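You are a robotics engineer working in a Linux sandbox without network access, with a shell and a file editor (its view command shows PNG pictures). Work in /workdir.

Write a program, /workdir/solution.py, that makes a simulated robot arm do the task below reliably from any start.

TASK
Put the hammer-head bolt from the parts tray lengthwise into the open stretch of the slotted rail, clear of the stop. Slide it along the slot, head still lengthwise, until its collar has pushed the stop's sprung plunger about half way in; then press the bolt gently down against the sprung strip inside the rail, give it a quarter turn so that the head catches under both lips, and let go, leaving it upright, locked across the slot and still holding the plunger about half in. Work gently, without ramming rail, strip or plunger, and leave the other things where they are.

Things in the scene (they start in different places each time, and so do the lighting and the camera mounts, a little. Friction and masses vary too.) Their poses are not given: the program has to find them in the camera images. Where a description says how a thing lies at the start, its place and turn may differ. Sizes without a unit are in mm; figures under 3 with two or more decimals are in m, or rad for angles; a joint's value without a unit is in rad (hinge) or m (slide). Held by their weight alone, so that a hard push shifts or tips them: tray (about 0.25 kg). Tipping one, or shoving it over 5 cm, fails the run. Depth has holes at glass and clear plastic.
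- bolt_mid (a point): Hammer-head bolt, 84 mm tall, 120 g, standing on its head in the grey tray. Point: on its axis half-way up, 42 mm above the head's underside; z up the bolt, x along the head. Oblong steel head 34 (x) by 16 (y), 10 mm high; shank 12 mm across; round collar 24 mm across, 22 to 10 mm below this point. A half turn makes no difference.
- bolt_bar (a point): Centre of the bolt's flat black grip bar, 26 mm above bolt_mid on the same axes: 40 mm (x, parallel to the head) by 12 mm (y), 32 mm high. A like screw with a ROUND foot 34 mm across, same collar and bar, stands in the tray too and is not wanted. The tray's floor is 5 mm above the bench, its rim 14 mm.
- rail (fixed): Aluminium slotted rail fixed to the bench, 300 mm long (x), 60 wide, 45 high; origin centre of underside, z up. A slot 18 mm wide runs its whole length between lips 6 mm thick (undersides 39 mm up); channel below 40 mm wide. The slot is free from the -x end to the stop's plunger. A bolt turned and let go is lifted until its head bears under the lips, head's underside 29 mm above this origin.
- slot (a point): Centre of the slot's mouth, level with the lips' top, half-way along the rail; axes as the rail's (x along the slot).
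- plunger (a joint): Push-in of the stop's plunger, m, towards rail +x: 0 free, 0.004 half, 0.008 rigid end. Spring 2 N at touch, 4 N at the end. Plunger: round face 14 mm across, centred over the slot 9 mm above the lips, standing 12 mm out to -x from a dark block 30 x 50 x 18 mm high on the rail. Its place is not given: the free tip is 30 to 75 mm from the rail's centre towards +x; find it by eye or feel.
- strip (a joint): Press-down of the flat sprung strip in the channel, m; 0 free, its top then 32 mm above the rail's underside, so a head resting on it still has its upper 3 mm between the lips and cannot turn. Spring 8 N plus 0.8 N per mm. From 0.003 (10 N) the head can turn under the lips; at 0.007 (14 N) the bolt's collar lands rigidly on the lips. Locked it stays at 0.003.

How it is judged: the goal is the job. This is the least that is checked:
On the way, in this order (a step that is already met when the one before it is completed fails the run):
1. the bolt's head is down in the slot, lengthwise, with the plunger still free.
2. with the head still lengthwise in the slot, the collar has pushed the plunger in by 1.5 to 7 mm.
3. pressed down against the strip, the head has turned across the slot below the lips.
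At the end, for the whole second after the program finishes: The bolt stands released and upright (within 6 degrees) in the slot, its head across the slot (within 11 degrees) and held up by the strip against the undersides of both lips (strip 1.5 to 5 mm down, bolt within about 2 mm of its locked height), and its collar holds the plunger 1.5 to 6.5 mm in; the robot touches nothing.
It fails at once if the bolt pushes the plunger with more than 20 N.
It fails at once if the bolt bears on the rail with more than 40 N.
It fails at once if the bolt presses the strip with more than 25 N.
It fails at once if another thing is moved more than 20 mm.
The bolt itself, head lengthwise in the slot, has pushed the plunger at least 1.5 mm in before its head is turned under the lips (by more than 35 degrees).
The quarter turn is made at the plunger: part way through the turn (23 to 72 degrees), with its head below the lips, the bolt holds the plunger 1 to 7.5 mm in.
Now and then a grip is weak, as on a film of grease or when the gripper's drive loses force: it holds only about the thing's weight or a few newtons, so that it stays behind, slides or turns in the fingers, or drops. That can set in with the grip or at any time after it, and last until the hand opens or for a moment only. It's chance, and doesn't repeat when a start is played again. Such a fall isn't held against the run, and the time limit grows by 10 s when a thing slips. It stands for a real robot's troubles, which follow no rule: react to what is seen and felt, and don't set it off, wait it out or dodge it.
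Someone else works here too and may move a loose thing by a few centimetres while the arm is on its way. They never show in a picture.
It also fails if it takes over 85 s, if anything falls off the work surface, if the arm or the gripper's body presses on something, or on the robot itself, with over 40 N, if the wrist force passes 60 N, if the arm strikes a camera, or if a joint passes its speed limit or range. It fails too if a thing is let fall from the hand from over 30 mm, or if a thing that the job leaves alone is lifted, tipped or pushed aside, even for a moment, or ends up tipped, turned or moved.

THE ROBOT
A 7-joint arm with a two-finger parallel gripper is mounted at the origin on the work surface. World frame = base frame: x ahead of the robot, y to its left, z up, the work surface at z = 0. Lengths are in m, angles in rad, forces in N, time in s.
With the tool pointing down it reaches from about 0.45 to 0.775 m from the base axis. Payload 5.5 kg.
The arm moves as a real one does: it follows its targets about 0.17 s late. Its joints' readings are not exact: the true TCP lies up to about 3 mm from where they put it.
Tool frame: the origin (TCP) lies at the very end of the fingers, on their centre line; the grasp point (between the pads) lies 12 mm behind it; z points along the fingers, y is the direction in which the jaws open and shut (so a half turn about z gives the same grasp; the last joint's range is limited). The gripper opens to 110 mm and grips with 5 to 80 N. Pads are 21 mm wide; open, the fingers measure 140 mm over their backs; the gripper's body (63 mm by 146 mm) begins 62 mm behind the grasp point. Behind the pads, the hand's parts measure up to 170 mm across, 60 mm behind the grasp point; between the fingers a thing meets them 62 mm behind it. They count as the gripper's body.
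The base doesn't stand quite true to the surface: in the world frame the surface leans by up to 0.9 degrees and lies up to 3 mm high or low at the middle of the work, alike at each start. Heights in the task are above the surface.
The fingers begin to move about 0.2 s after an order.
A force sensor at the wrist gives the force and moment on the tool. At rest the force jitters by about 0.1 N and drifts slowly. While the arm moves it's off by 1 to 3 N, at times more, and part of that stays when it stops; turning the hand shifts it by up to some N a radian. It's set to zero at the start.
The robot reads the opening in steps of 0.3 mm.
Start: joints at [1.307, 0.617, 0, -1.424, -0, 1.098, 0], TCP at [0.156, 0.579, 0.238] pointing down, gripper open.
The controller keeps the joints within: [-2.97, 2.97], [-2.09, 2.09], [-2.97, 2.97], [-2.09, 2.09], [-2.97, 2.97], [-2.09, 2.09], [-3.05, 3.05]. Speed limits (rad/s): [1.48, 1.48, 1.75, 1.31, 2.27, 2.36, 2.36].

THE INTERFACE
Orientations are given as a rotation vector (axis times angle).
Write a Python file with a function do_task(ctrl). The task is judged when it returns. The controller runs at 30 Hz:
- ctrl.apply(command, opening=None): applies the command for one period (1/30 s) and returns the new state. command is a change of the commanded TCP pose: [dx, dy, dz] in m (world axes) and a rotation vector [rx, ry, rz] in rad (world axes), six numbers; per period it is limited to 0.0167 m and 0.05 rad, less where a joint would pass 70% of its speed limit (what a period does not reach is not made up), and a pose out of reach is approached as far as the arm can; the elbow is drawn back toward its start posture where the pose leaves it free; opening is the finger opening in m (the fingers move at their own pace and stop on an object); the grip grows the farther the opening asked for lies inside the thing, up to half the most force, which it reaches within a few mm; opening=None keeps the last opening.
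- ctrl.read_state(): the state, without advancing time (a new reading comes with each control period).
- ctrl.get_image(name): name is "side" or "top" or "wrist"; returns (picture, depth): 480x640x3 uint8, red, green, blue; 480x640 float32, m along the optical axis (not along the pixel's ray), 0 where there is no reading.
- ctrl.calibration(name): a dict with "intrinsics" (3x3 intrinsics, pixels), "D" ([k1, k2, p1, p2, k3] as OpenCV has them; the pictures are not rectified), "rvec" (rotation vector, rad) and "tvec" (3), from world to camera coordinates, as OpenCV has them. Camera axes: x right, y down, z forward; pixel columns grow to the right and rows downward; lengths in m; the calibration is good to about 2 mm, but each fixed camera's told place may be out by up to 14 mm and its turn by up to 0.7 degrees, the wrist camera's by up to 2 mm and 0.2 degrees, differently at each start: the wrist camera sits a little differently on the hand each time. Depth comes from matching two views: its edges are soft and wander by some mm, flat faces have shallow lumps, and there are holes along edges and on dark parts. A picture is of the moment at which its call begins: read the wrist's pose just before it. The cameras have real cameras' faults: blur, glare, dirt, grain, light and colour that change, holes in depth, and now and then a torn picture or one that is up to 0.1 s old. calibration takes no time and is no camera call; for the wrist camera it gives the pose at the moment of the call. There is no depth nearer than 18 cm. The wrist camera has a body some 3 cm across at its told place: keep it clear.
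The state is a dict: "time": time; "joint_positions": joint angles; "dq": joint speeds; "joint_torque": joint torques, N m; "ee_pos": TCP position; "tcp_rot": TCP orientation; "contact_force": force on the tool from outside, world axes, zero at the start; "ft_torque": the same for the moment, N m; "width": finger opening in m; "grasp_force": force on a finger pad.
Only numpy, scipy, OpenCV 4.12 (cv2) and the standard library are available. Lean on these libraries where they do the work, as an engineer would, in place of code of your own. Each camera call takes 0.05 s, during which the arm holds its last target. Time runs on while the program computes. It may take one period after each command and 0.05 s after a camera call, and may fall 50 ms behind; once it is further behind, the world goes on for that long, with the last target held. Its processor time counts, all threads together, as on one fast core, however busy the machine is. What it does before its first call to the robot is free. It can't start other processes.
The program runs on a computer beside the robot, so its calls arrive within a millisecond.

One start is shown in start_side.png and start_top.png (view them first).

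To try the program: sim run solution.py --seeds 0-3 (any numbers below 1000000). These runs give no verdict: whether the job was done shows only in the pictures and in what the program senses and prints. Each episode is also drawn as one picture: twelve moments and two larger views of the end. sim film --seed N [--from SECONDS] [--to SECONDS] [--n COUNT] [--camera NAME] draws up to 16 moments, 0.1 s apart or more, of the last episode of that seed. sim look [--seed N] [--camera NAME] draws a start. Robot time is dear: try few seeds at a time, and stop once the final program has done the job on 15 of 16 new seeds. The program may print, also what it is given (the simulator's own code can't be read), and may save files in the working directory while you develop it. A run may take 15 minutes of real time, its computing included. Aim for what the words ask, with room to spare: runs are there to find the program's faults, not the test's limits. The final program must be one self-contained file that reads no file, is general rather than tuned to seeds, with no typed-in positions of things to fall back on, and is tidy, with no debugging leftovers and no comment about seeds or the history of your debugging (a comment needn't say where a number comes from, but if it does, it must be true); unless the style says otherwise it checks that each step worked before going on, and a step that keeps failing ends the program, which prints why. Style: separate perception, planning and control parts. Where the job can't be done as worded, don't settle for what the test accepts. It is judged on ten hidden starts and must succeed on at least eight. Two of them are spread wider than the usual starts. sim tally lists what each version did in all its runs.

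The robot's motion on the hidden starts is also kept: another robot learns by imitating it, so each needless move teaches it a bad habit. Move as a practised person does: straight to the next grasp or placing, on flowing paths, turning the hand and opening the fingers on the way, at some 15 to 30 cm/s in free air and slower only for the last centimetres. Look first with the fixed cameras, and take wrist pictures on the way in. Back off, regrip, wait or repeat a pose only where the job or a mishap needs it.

View /workdir/start_side.png

View /workdir/start_top.png

```bash
cd /workdir; ls -la; sim --help; nproc; python3 -c "import matplotlib; print(matplotlib.__version__)"; python3 -V
```

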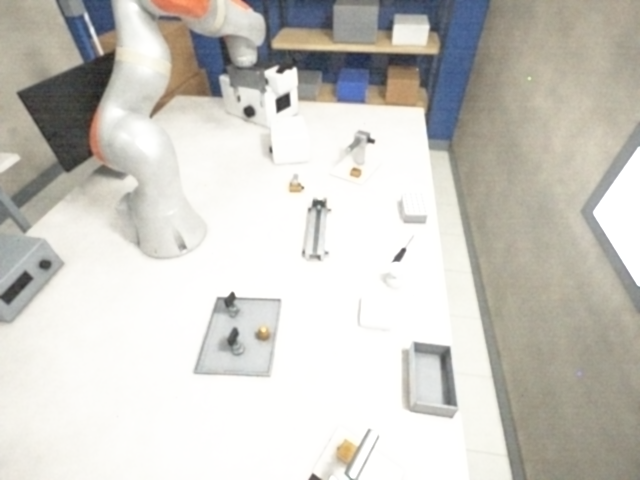

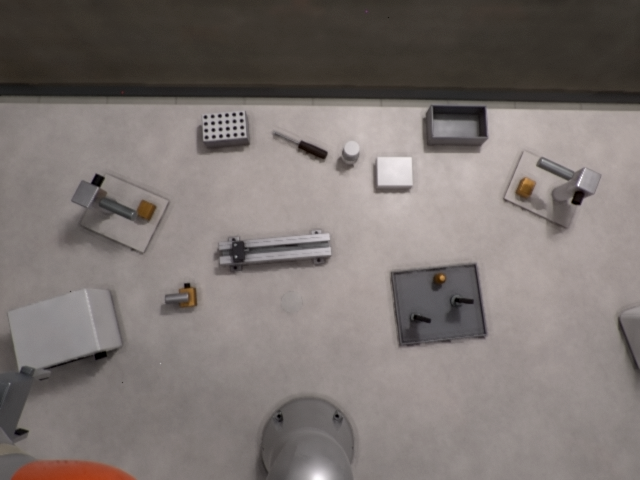

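```text
total 604
drwxr-xr-x  3 agent agent   4096 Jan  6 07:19 .
drwxr-xr-x 23 root  root    4096 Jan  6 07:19 ..
drwxr-xr-x  2 agent agent   4096 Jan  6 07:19 pics
-rw-r--r--  1 agent agent 259596 Jan  1  1970 start_side.png
-rw-r--r--  1 agent agent 341759 Jan  1  1970 start_top.png
usage: sim [-h] {run,look,film,tally} ...

positional arguments:
  {run,look,film,tally}

options:
  -h, --help            show this help message and exit
4
Python 3.13.15
Traceback (most recent call last):
  File "<string>", line 1, in <module>
    import matplotlib; print(matplotlib.__version__)
    ^^^^^^^^^^^^^^^^^
ModuleNotFoundError: No module named 'matplotlib'
```

```bash
cd /workdir; for c in run look film tally; do sim $c --help; done; ls pics; sim look --seed 1; sim look --seed 2 --camera top;  sim look --seed 3 --camera wrist; ls pics
```

```text
usage: sim run [-h] [--seeds SEEDS] [--film] program

positional arguments:
  program

options:
  -h, --help     show this help message and exit
  --seeds SEEDS
  --film
usage: sim look [-h] [--seed SEED] [--camera CAMERA]

options:
  -h, --help       show this help message and exit
  --seed SEED
  --camera CAMERA
usage: sim film [-h] [--seed SEED] [--from START] [--to STOP] [--n N]
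                [--camera CAMERA]

options:
  -h, --help       show this help message and exit
  --seed SEED
  --from START
  --to STOP
  --n N
  --camera CAMERA
usage: sim tally [-h] [program]

positional arguments:
  program

options:
  -h, --help  show this help message and exit
picture: /workdir/pics/look_1.png
picture: /workdir/pics/look_2.png
picture: /workdir/pics/look_3.png
look_1.png
look_2.png
look_3.png
```

View /workdir/pics/look_1.png

View /workdir/pics/look_2.png

View /workdir/pics/look_3.png

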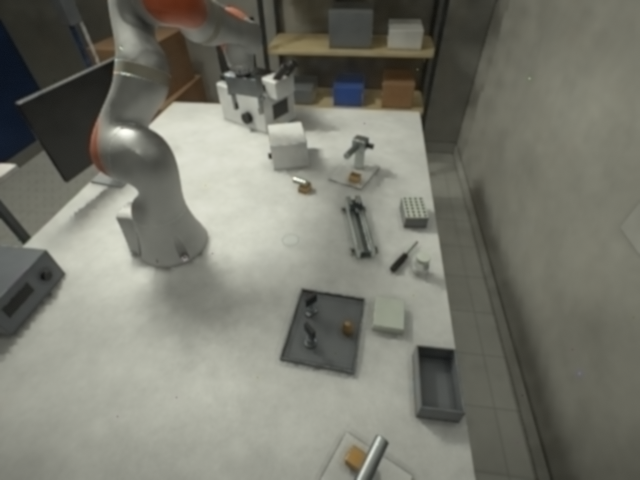

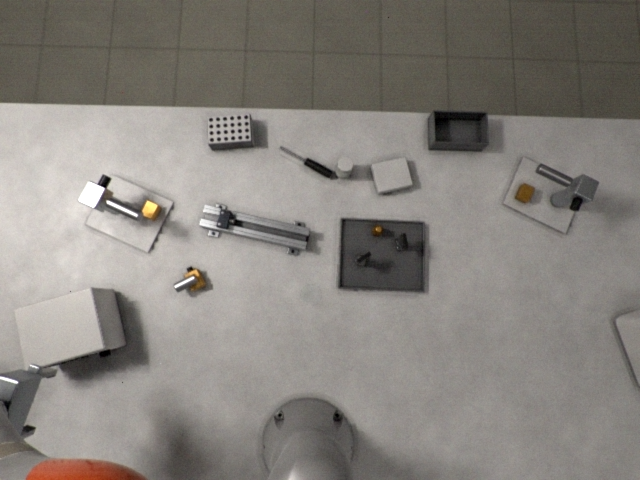

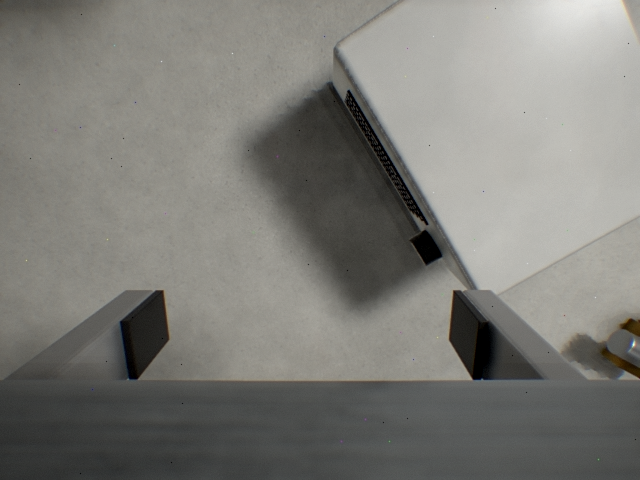

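```bash
cd /workdir; mkdir -p data; cat > probe.py <<'E'
import numpy as np, pickle, glob
def do_task(ctrl):
    out={'state':ctrl.read_state()}
    for n in ('top','side','wrist'):
        out[n]=(ctrl.calibration(n),)+tuple(ctrl.get_image(n))
    out['top2']=(ctrl.calibration('top'),)+tuple(ctrl.get_image('top'))
    k=len(glob.glob('/workdir/data/start_*.pkl'))
    import os,time
    pickle.dump(out,open('/workdir/data/start_%d_%d.pkl'%(k,os.getpid()),'wb'))
    if k==0:
        print(out['state'])
        for n in ('top','side','wrist'): print(n,out[n][0])
E
sim run probe.py --seeds 0-5; ls data
```

```text
seed 0: ran (1.5 s)
  peaks (forces smoothed over 0.04 s; joint_speed as a share of its limit): {'wrist_N': 0.02, 'joint_speed': 0.0}
seed 1: ran (1.5 s)
  peaks (forces smoothed over 0.04 s; joint_speed as a share of its limit): {'wrist_N': 0.02, 'joint_speed': 0.0}
seed 2: ran (1.5 s)
  peaks (forces smoothed over 0.04 s; joint_speed as a share of its limit): {'wrist_N': 0.02, 'joint_speed': 0.0}
seed 3: ran (1.5 s)
  peaks (forces smoothed over 0.04 s; joint_speed as a share of its limit): {'wrist_N': 0.02, 'joint_speed': 0.0}
  printed:
    {'time': 0.0, 'joint_positions': array([ 1.30700174e+00,  6.17301123e-01, -5.01464898e-07, -1.42439927e+00,
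            4.88705381e-06,  1.09829997e+00,  1.70336281e-06]), 'dq': array([-3.45123841e-06,  4.94057041e-04, -1.67465381e-04, -2.37830024e-04,
           -2.71947942e-05, -5.40479162e-04,  2.01710387e-05]), 'joint_torque': array([ 2.24274814e-01, -5.99623237e+01, -3.66728653e-01,  2.47805901e+01,
           -6.13370250e-01,  1.18083424e-02,  5.10134010e-02]), 'ee_pos': array([0.15645334, 0.57926998, 0.23750983]), 'tcp_rot': array([-1.90922035e+00,  2.49330174e+00,  1.52508802e-03]), 'contact_force': array([0., 0., 0.]), 'ft_torque': array([-0.00223291, -0.00310415, -0.00474678]), 'grasp_force': 0.0, 'width': 0.110536}
    top {'intrinsics': array([[435.7 ,   0.  , 324.36],
           [  0.  , 435.16, 240.75],
           [  0.  ,   0.  ,   1.  ]]), 'D': array([-0.05472,  0.05893, -0.00073,  0.0007 , -0.01938]), 'rvec': array([ 2.18685385, -2.13522695,  0.13418966]), 'tvec': array([-0.02778335,  0.5293533 ,  1.17728941])}
    side {'intrinsics': array([[349.69333333,   0.        , 320.84666667],
           [  0.        , 349.48      , 244.40666667],
           [  0.        ,   0.        ,   1.        ]]), 'D': array([0., 0., 0., 0., 0.]), 'rvec': array([ 2.3606946 ,  0.18009512, -0.06210994]), 'tvec': array([-0.5264155 , -0.03241971,  1.24067065])}
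    wrist {'intrinsics': array([[387.35,   0.  , 329.25],
           [  0.  , 386.82, 243.15],
           [  0.  ,   0.  ,   1.  ]]), 'D': array([-0.05678,  0.06827, -0.00022,  0.00083, -0.02181]), 'rvec': array([-2.85970366,  0.37908276,  0.04905177]), 'tvec': array([-0.00823593,  0.54662084,  0.53252608])}
seed 4: ran (1.5 s)
  peaks (forces smoothed over 0.04 s; joint_speed as a share of its limit): {'wrist_N': 0.02, 'joint_speed': 0.0}
seed 5: ran (1.5 s)
  peaks (forces smoothed over 0.04 s; joint_speed as a share of its limit): {'wrist_N': 0.02, 'joint_speed': 0.0}
6 run
start_0_1064.pkl
start_1_1063.pkl
start_2_1062.pkl
start_3_1061.pkl
start_4_1866.pkl
start_5_1896.pkl
```

```bash
cd /workdir; cat > viz.py <<'E'
import numpy as np, pickle, glob, cv2
from scipy.spatial.transform import Rotation as Ro
def cloud(cal,d):
    v,u=np.mgrid[:480,:640]
    n=cv2.undistortPoints(np.stack([u,v],-1).reshape(-1,1,2).astype(np.float32),cal['intrinsics'],cal['D']).reshape(480,640,2)
    P=np.dstack([n*d[...,None],d]); R=cv2.Rodrigues(np.array(cal['rvec']))[0]
    return (P-cal['tvec'])@R
def hm(cal,d,lo=-.02,hi=.1):
    z=cloud(cal,d)[...,2]
    c=cv2.applyColorMap((np.clip((z-lo)/(hi-lo),0,1)*255).astype(np.uint8),cv2.COLORMAP_TURBO); c[d==0]=0
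    return c
if __name__=='__main__':
    rows=[]
    for f in sorted(glob.glob('data/start_*')):
        o=pickle.load(open(f,'rb')); cal,im,d=o['top']
        rows.append(cv2.resize(np.hstack([im[120:380,140:540,::-1],hm(cal,d)[120:380,140:540]]),None,fx=1.25,fy=1.25))
        for n in('top','side','wrist'):
            cal=o[n][0];R=cv2.Rodrigues(cal['rvec'])[0];c=-R.T@cal['tvec']
            if n=='wrist':
                Rt=Ro.from_rotvec(o['state']['tcp_rot']).as_matrix(); print(n,Rt.T@(c-o['state']['ee_pos']),'\n',(Rt.T@R.T).round(3))
            else: print(n,c)
    cv2.imwrite('pics/a.png',np.vstack([np.hstack(rows[i:i+2]) for i in (0,2,4)]))
E
python3 viz.py
```

View /workdir/pics/a.png

```text
top [ 0.38482613 -0.01224065  1.23237827]
side [ 0.6457279  -0.80427194  0.86810719]
wrist [-0.06485422 -0.00801468 -0.13736315] 
 [[-0.     0.966  0.257]
 [-1.    -0.    -0.   ]
 [-0.    -0.257  0.966]]
top [0.37272614 0.00406529 1.23300246]
side [ 0.66458048 -0.81315933  0.90229432]
wrist [-0.06485399 -0.00801776 -0.13736496] 
 [[-0.     0.966  0.257]
 [-1.    -0.    -0.   ]
 [-0.    -0.257  0.966]]
top [ 0.35430698 -0.0091803   1.21883253]
side [ 0.66613188 -0.82220803  0.87919843]
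wrist [-0.06485547 -0.00801384 -0.13736481] 
 [[-0.     0.966  0.257]
 [-1.    -0.    -0.   ]
 [-0.    -0.257  0.966]]
top [ 0.38173127 -0.02289228  1.20428175]
side [ 0.6663672  -0.83583058  0.86392987]
wrist [-0.06485334 -0.00801388 -0.13736061] 
 [[-0.     0.966  0.257]
 [-1.    -0.    -0.   ]
 [-0.    -0.257  0.966]]
top [ 0.35700369 -0.02344508  1.21884589]
side [ 0.68137092 -0.85198379  0.89423344]
wrist [-0.06485387 -0.00801485 -0.13736272] 
 [[-0.     0.966  0.257]
 [-1.    -0.    -0.   ]
 [-0.    -0.257  0.966]]
top [ 3.68430773e-01 -3.08098834e-05  1.20869635e+00]
side [ 0.64473947 -0.82622246  0.88908054]
wrist [-0.06485445 -0.00801617 -0.13736404] 
 [[-0.     0.966  0.257]
 [-1.    -0.    -0.   ]
 [-0.    -0.257  0.966]]
```

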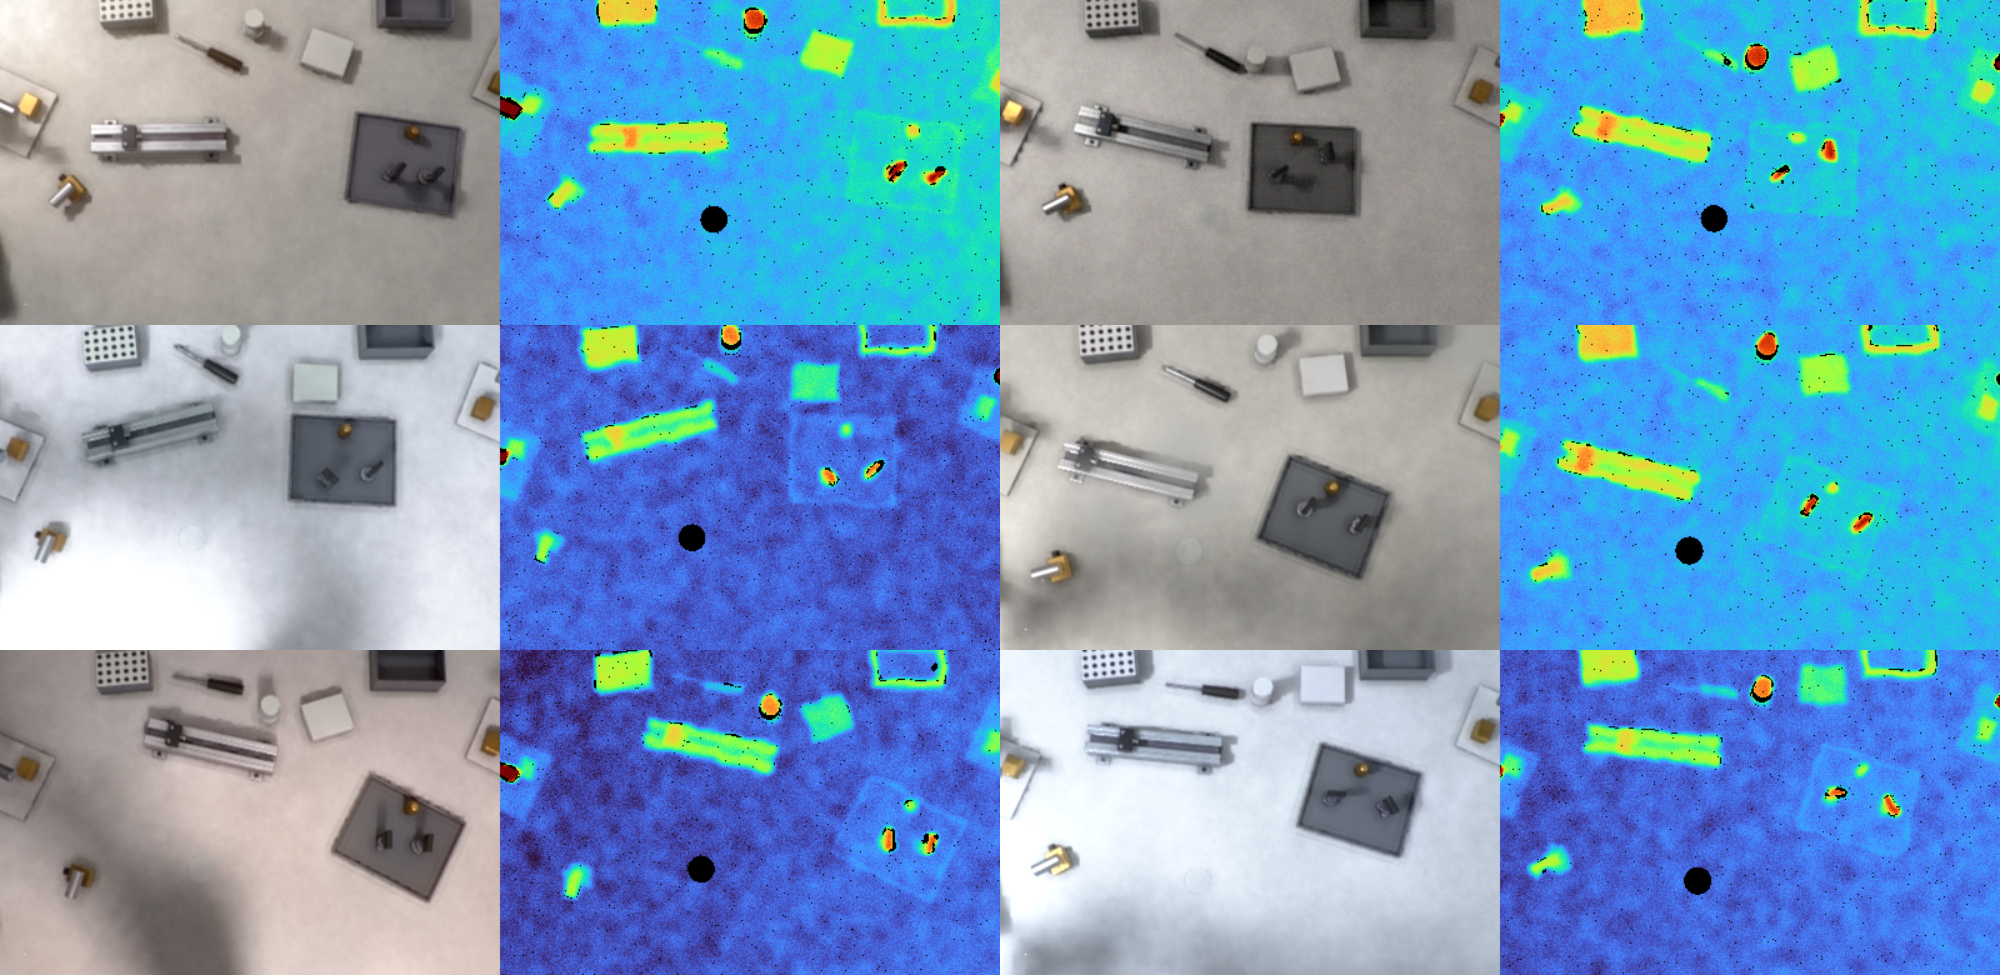

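```bash
cd /workdir; cat > coarse.py <<'E'
import numpy as np, cv2
from scipy.spatial.transform import Rotation as Ro
def cloud(cal,d):
    v,u=np.mgrid[:480,:640]
    n=cv2.undistortPoints(np.stack([u,v],-1).reshape(-1,1,2).astype(np.float32),cal['intrinsics'],cal['D']).reshape(480,640,2)
    P=np.dstack([n*d[...,None],d]); R=cv2.Rodrigues(np.array(cal['rvec']))[0]
    return (P-cal['tvec'])@R
def survey(cal,im,d,verbose=False):
    P=cloud(cal,d); r=np.hypot(P[...,0],P[...,1])
    ok=(d>0)&(r>.3)&(r<.9)&(P[...,0]>.15)&(P[...,0]<.88)
    Q=P[ok&(abs(P[...,2])<.04)][::7]; A=np.c_[Q[:,:2],np.ones(len(Q))]; k=np.ones(len(Q),bool)
    for t in(.015,.008,.005,.004,.004):
        c=np.linalg.lstsq(A[k],Q[k,2],rcond=None)[0]; k=abs(A@c-Q[:,2])<t
    h=P[...,2]-P[...,:2]@c[:2]-c[2]
    m=(ok&(h>.028)).astype(np.uint8); m2=cv2.morphologyEx(m,cv2.MORPH_CLOSE,np.ones((3,3)))
    n,lab=cv2.connectedComponents(m2); rail=None;bolts=[]
    for i in range(1,n):
        s=(lab==i)&(m>0)
        if s.sum()<8: continue
        xy=P[s][:,:2];hh=h[s]
        (cx,cy),(a,b),an=cv2.minAreaRect((xy*1000).astype(np.float32))
        if a<b:a,b,an=b,a,an+90
        g=np.percentile(im[s].mean(1),30)
        if verbose: print('  %4d  %.0f %.0f  %.0fx%.0f an %.0f h50 %.0f h90 %.0f g %.0f'%(s.sum(),cx,cy,a,b,an,np.median(hh)*1e3,np.percentile(hh,90)*1e3,g))
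        if 270<a<330 and 45<b<85:
            u=np.array([np.cos(np.radians(an)),np.sin(np.radians(an))]);cc=np.array([cx,cy])/1e3
            t=np.median((xy[hh>.055]-cc)@u)
            if t<0:u,t=-u,-t
            rail=(cc,u,t)
        elif a<62 and b<36 and .066<np.percentile(hh,90)<.1 and g<.5*np.median(im[ok]):
            bolts.append((xy[hh>.06].mean(0),an))
    return c,rail,bolts
if __name__=='__main__':
    import glob,pickle
    for f in sorted(glob.glob('data/start_*')):
        print(survey(*pickle.load(open(f,'rb'))['top'],verbose=True))
E
python3 coarse.py
```

```text
   903  845 228  129x60 an 96 h50 52 h90 56 g 133
   211  827 -63  52x49 an 2 h50 70 h90 76 g 192
   742  757 -226  95x78 an 74 h50 32 h90 36 g 177
  1230  640 521  211x106 an 67 h50 136 h90 154 g 132
  2311  557 147  304x69 an 92 h50 41 h90 50 g 113
    64  585 -419  23x23 an 93 h50 37 h90 44 g 50
   123  498 -375  53x32 an 154 h50 59 h90 81 g 36
   116  483 -464  60x24 an 103 h50 59 h90 80 g 33
   282  424 351  66x42 an 137 h50 43 h90 50 g 101
  12440  280 512  550x259 an 90 h50 347 h90 692 g 121
    57  164 805  117x22 an 102 h50 45 h90 85 g 157
(array([ 0.00027237, -0.01597797,  0.00723394]), (array([0.55672327, 0.14680687]), array([-0.03325652,  0.99944685]), np.float64(0.056196421003935515)), [(array([ 0.49328357, -0.36800286]), 154.23416137695312), (array([ 0.4802062 , -0.44824015]), 103.27790069580078)])
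   692  846 239  135x46 an 101 h50 51 h90 55 g 72
   229  776 -84  58x47 an 176 h50 72 h90 77 g 153
   667  752 -222  104x79 an 110 h50 31 h90 35 g 157
  1252  656 528  193x95 an 77 h50 137 h90 154 g 96
  2287  595 164  303x70 an 79 h50 41 h90 51 g 91
    66  592 -180  29x19 an 80 h50 36 h90 42 g 42
   186  564 -250  51x39 an 4 h50 61 h90 81 g 29
    63  506 -139  37x16 an 124 h50 55 h90 72 g 27
   269  433 339  69x40 an 124 h50 44 h90 54 g 75
  10906  289 518  570x278 an 90 h50 133 h90 685 g 104
(array([ 0.00688978, -0.00564183,  0.00314402]), (array([0.59460645, 0.16400635]), array([0.19429164, 0.98094381]), np.float64(0.07701229663189123)), [(array([ 0.50317827, -0.13415563]), 124.3736572265625)])
   170  858 -17  42x40 an 178 h50 72 h90 79 g 212
   868  831 256  128x61 an 104 h50 52 h90 56 g 140
    54  827 -334  38x14 an 70 h50 41 h90 46 g 112
   788  756 -210  98x81 an 87 h50 33 h90 36 g 188
  2251  648 168  300x72 an 103 h50 40 h90 49 g 88
  1242  631 533  177x93 an 77 h50 136 h90 153 g 108
    53  674 -586  34x13 an 48 h50 34 h90 38 g 95
    66  643 -274  26x20 an 177 h50 36 h90 45 g 62
    90  550 -327  52x24 an 132 h50 61 h90 78 g 55
   140  537 -228  41x34 an 2 h50 59 h90 80 g 54
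   195  392 401  56x34 an 153 h50 41 h90 47 g 136
  10288  272 536  585x245 an 88 h50 132 h90 659 g 150
    26  305 -846  29x2 an 20 h50 53 h90 62 g 227
(array([-0.00040427,  0.00251821, -0.00639653]), (array([0.64837256, 0.16806467]), array([-0.22717128,  0.97385482]), np.float64(0.07409321555709786)), [(array([ 0.54494249, -0.31812279]), 132.32556533813477), (array([ 0.53167801, -0.2221722 ]), 2.333273410797119)])
   762  849 239  128x50 an 96 h50 51 h90 56 g 112
   220  848 -120  63x45 an 175 h50 70 h90 76 g 202
   727  783 -247  92x84 an 94 h50 31 h90 34 g 201
  1311  651 517  180x90 an 75 h50 137 h90 153 g 149
    10  658 518  22x5 an 57 h50 39 h90 51 g 126
  2418  569 187  306x68 an 75 h50 41 h90 52 g 135
    48  526 -257  22x18 an 161 h50 38 h90 45 g 69
    90  488 -203  54x23 an 144 h50 68 h90 79 g 48
   150  450 -314  55x26 an 133 h50 62 h90 81 g 50
  8209  271 643  282x279 an 105 h50 129 h90 357 g 149
   342  360 354  77x45 an 98 h50 43 h90 53 g 122
  1042  176 352  235x32 an 91 h50 648 h90 683 g 93
(array([-0.00032468, -0.00604084,  0.00731584]), (array([0.56885559, 0.18724026]), array([0.25999342, 0.96561039]), np.float64(0.08981972040864186)), [(array([ 0.48472817, -0.19842394]), 143.98645782470703), (array([ 0.44732076, -0.30636794]), 133.04146194458008)])
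   953  838 236  134x63 an 101 h50 52 h90 57 g 94
    41  820 -355  30x12 an 65 h50 39 h90 44 g 90
   220  766 -102  63x45 an 21 h50 70 h90 77 g 177
   761  743 -235  97x85 an 113 h50 32 h90 36 g 183
  2237  676 34  300x72 an 77 h50 42 h90 51 g 94
  1131  645 529  208x96 an 76 h50 136 h90 153 g 68
    38  667 -595  26x11 an 50 h50 36 h90 40 g 78
    55  537 -413  24x19 an 89 h50 40 h90 46 g 48
   149  465 -353  57x23 an 171 h50 65 h90 79 g 42
   139  454 -450  53x31 an 144 h50 55 h90 80 g 44
  11388  281 537  595x262 an 89 h50 133 h90 686 g 78
   276  367 330  67x40 an 153 h50 42 h90 53 g 86
    12  161 849  27x13 an 93 h50 44 h90 56 g 100
(array([-0.00205963, -0.00684548, -0.00729827]), (array([0.67583636, 0.03403464]), array([0.2207177 , 0.97533774]), np.float64(0.08017015382639518)), [(array([ 0.45767693, -0.34932317]), 170.5779037475586), (array([ 0.45060967, -0.43811534]), 143.84384536743164)])
   866  842 234  129x57 an 100 h50 51 h90 56 g 133
   684  803 -247  95x86 an 87 h50 31 h90 34 g 222
    15  826 -353  14x3 an 70 h50 41 h90 45 g 104
   209  796 -109  64x45 an 156 h50 71 h90 76 g 231
  1393  645 515  180x91 an 73 h50 138 h90 156 g 141
  2274  671 135  300x70 an 83 h50 42 h90 51 g 108
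    59  605 -328  29x17 an 122 h50 36 h90 43 g 62
   106  551 -257  38x29 an 132 h50 56 h90 78 g 56
   181  520 -383  56x38 an 34 h50 59 h90 83 g 52
   302  412 366  78x43 an 102 h50 42 h90 53 g 164
  10747  283 526  576x265 an 90 h50 131 h90 653 g 165
(array([ 0.00199152, -0.00800586, -0.00608325]), (array([0.67091986, 0.13524365]), array([0.1243254, 0.9922415]), np.float64(0.059156601609391075)), [(array([ 0.54757448, -0.25688144]), 131.97029876708984)])
```

```bash
cd /workdir; sed -i 's/a<62 and b<36/a<66 and b<45/' coarse.py; (sed '/^if __name__/,$d' coarse.py; cat <<'E'
import pickle,glob,os
def down(yaw): return Ro.from_euler('z',yaw)*Ro.from_euler('x',np.pi)
def do_task(ctrl):
    s=ctrl.read_state(); cmd=[s['ee_pos'].copy(),Ro.from_rotvec(s['tcp_rot'])]; log=[];views=[]
    def go(p,R,T,settle=12):
        p0,R0=cmd; dr=(R*R0.inv()).as_rotvec(); n=int(T*30)
        for i in range(1,n+1+settle):
            t=min(i/n,1); k=t**3*(10-15*t+6*t*t)
            pp=p0+(p-p0)*k; RR=Ro.from_rotvec(dr*k)*R0
            s=ctrl.apply(np.r_[pp-cmd[0],(RR*cmd[1].inv()).as_rotvec()]); cmd[:]=pp,RR
            log.append((s,pp,RR.as_rotvec()))
    def shot(tag):
        s=ctrl.read_state(); c=ctrl.calibration('wrist'); views.append((tag,s,c)+tuple(ctrl.get_image('wrist')))
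    top=(ctrl.calibration('top'),)+tuple(ctrl.get_image('top'))
    c,rail,bolts=survey(*top); print(c,rail,bolts)
    cc,u,t=rail; yaw=np.arctan2(-u[1],-u[0])
    q=cc+u*(t-.07)
    go(np.r_[q,.24],down(yaw),2.5); shot('rail')
    go(np.r_[q,.17],down(yaw),.8); shot('rail')
    go(np.r_[q,.11],down(yaw),.8); shot('rail')
    m=np.mean([b[0] for b in bolts],0)
    go(np.r_[m+[0,.15],.22],down(np.radians(250)),2.); shot('tray')
    go(np.r_[m,.2],down(np.radians(250)),1.); shot('tray')
    for b,an in bolts:
        y=(an-140)%180+140
        go(np.r_[b,.14],down(np.radians(y)),1.8); shot('bolt')
    pickle.dump(dict(top=top,log=log,views=views),open('/workdir/data/views_%.0f.pkl'%(cc[0]*1000),'wb'))
E
) > probe2.py; sim run probe2.py --seeds 0-2; ls data
```

```text
seed 0: ran (15.26 s, 0.06 s of it while the program computed)
  peaks (forces smoothed over 0.04 s; joint_speed as a share of its limit): {'wrist_N': 1.79, 'joint_speed': 0.63}
  printed:
    [-0.00032468 -0.00604084  0.00731584] (array([0.56885559, 0.18724026]), array([0.25999342, 0.96561039]), np.float64(0.08981972040864186)) [(array([ 0.48472817, -0.19842394]), 143.98645782470703), (array([ 0.44732076, -0.30636794]), 133.04146194458008)]
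seed 1: ran (15.2 s)
  peaks (forces smoothed over 0.04 s; joint_speed as a share of its limit): {'wrist_N': 1.81, 'joint_speed': 0.61}
  printed:
    [-0.00040427  0.00251821 -0.00639653] (array([0.64837256, 0.16806467]), array([-0.22717128,  0.97385482]), np.float64(0.07409321555709786)) [(array([ 0.54494249, -0.31812279]), 132.32556533813477), (array([ 0.53167801, -0.2221722 ]), 2.333273410797119)]
seed 2: ran (15.2 s)
  peaks (forces smoothed over 0.04 s; joint_speed as a share of its limit): {'wrist_N': 1.81, 'joint_speed': 0.51}
  printed:
    [ 0.00688978 -0.00564183  0.00314402] (array([0.59460645, 0.16400635]), array([0.19429164, 0.98094381]), np.float64(0.07701229663189123)) [(array([ 0.5564164 , -0.24457163]), 3.6192874908447266), (array([ 0.50317827, -0.13415563]), 124.3736572265625)]
seed 0 drawn, picture: /workdir/pics/film_9_0.png
seed 1 drawn, picture: /workdir/pics/film_9_1.png
seed 2 drawn, picture: /workdir/pics/film_9_2.png
3 run
start_0_1064.pkl
start_1_1063.pkl
start_2_1062.pkl
start_3_1061.pkl
start_4_1866.pkl
start_5_1896.pkl
views_569.pkl
views_595.pkl
views_648.pkl
```

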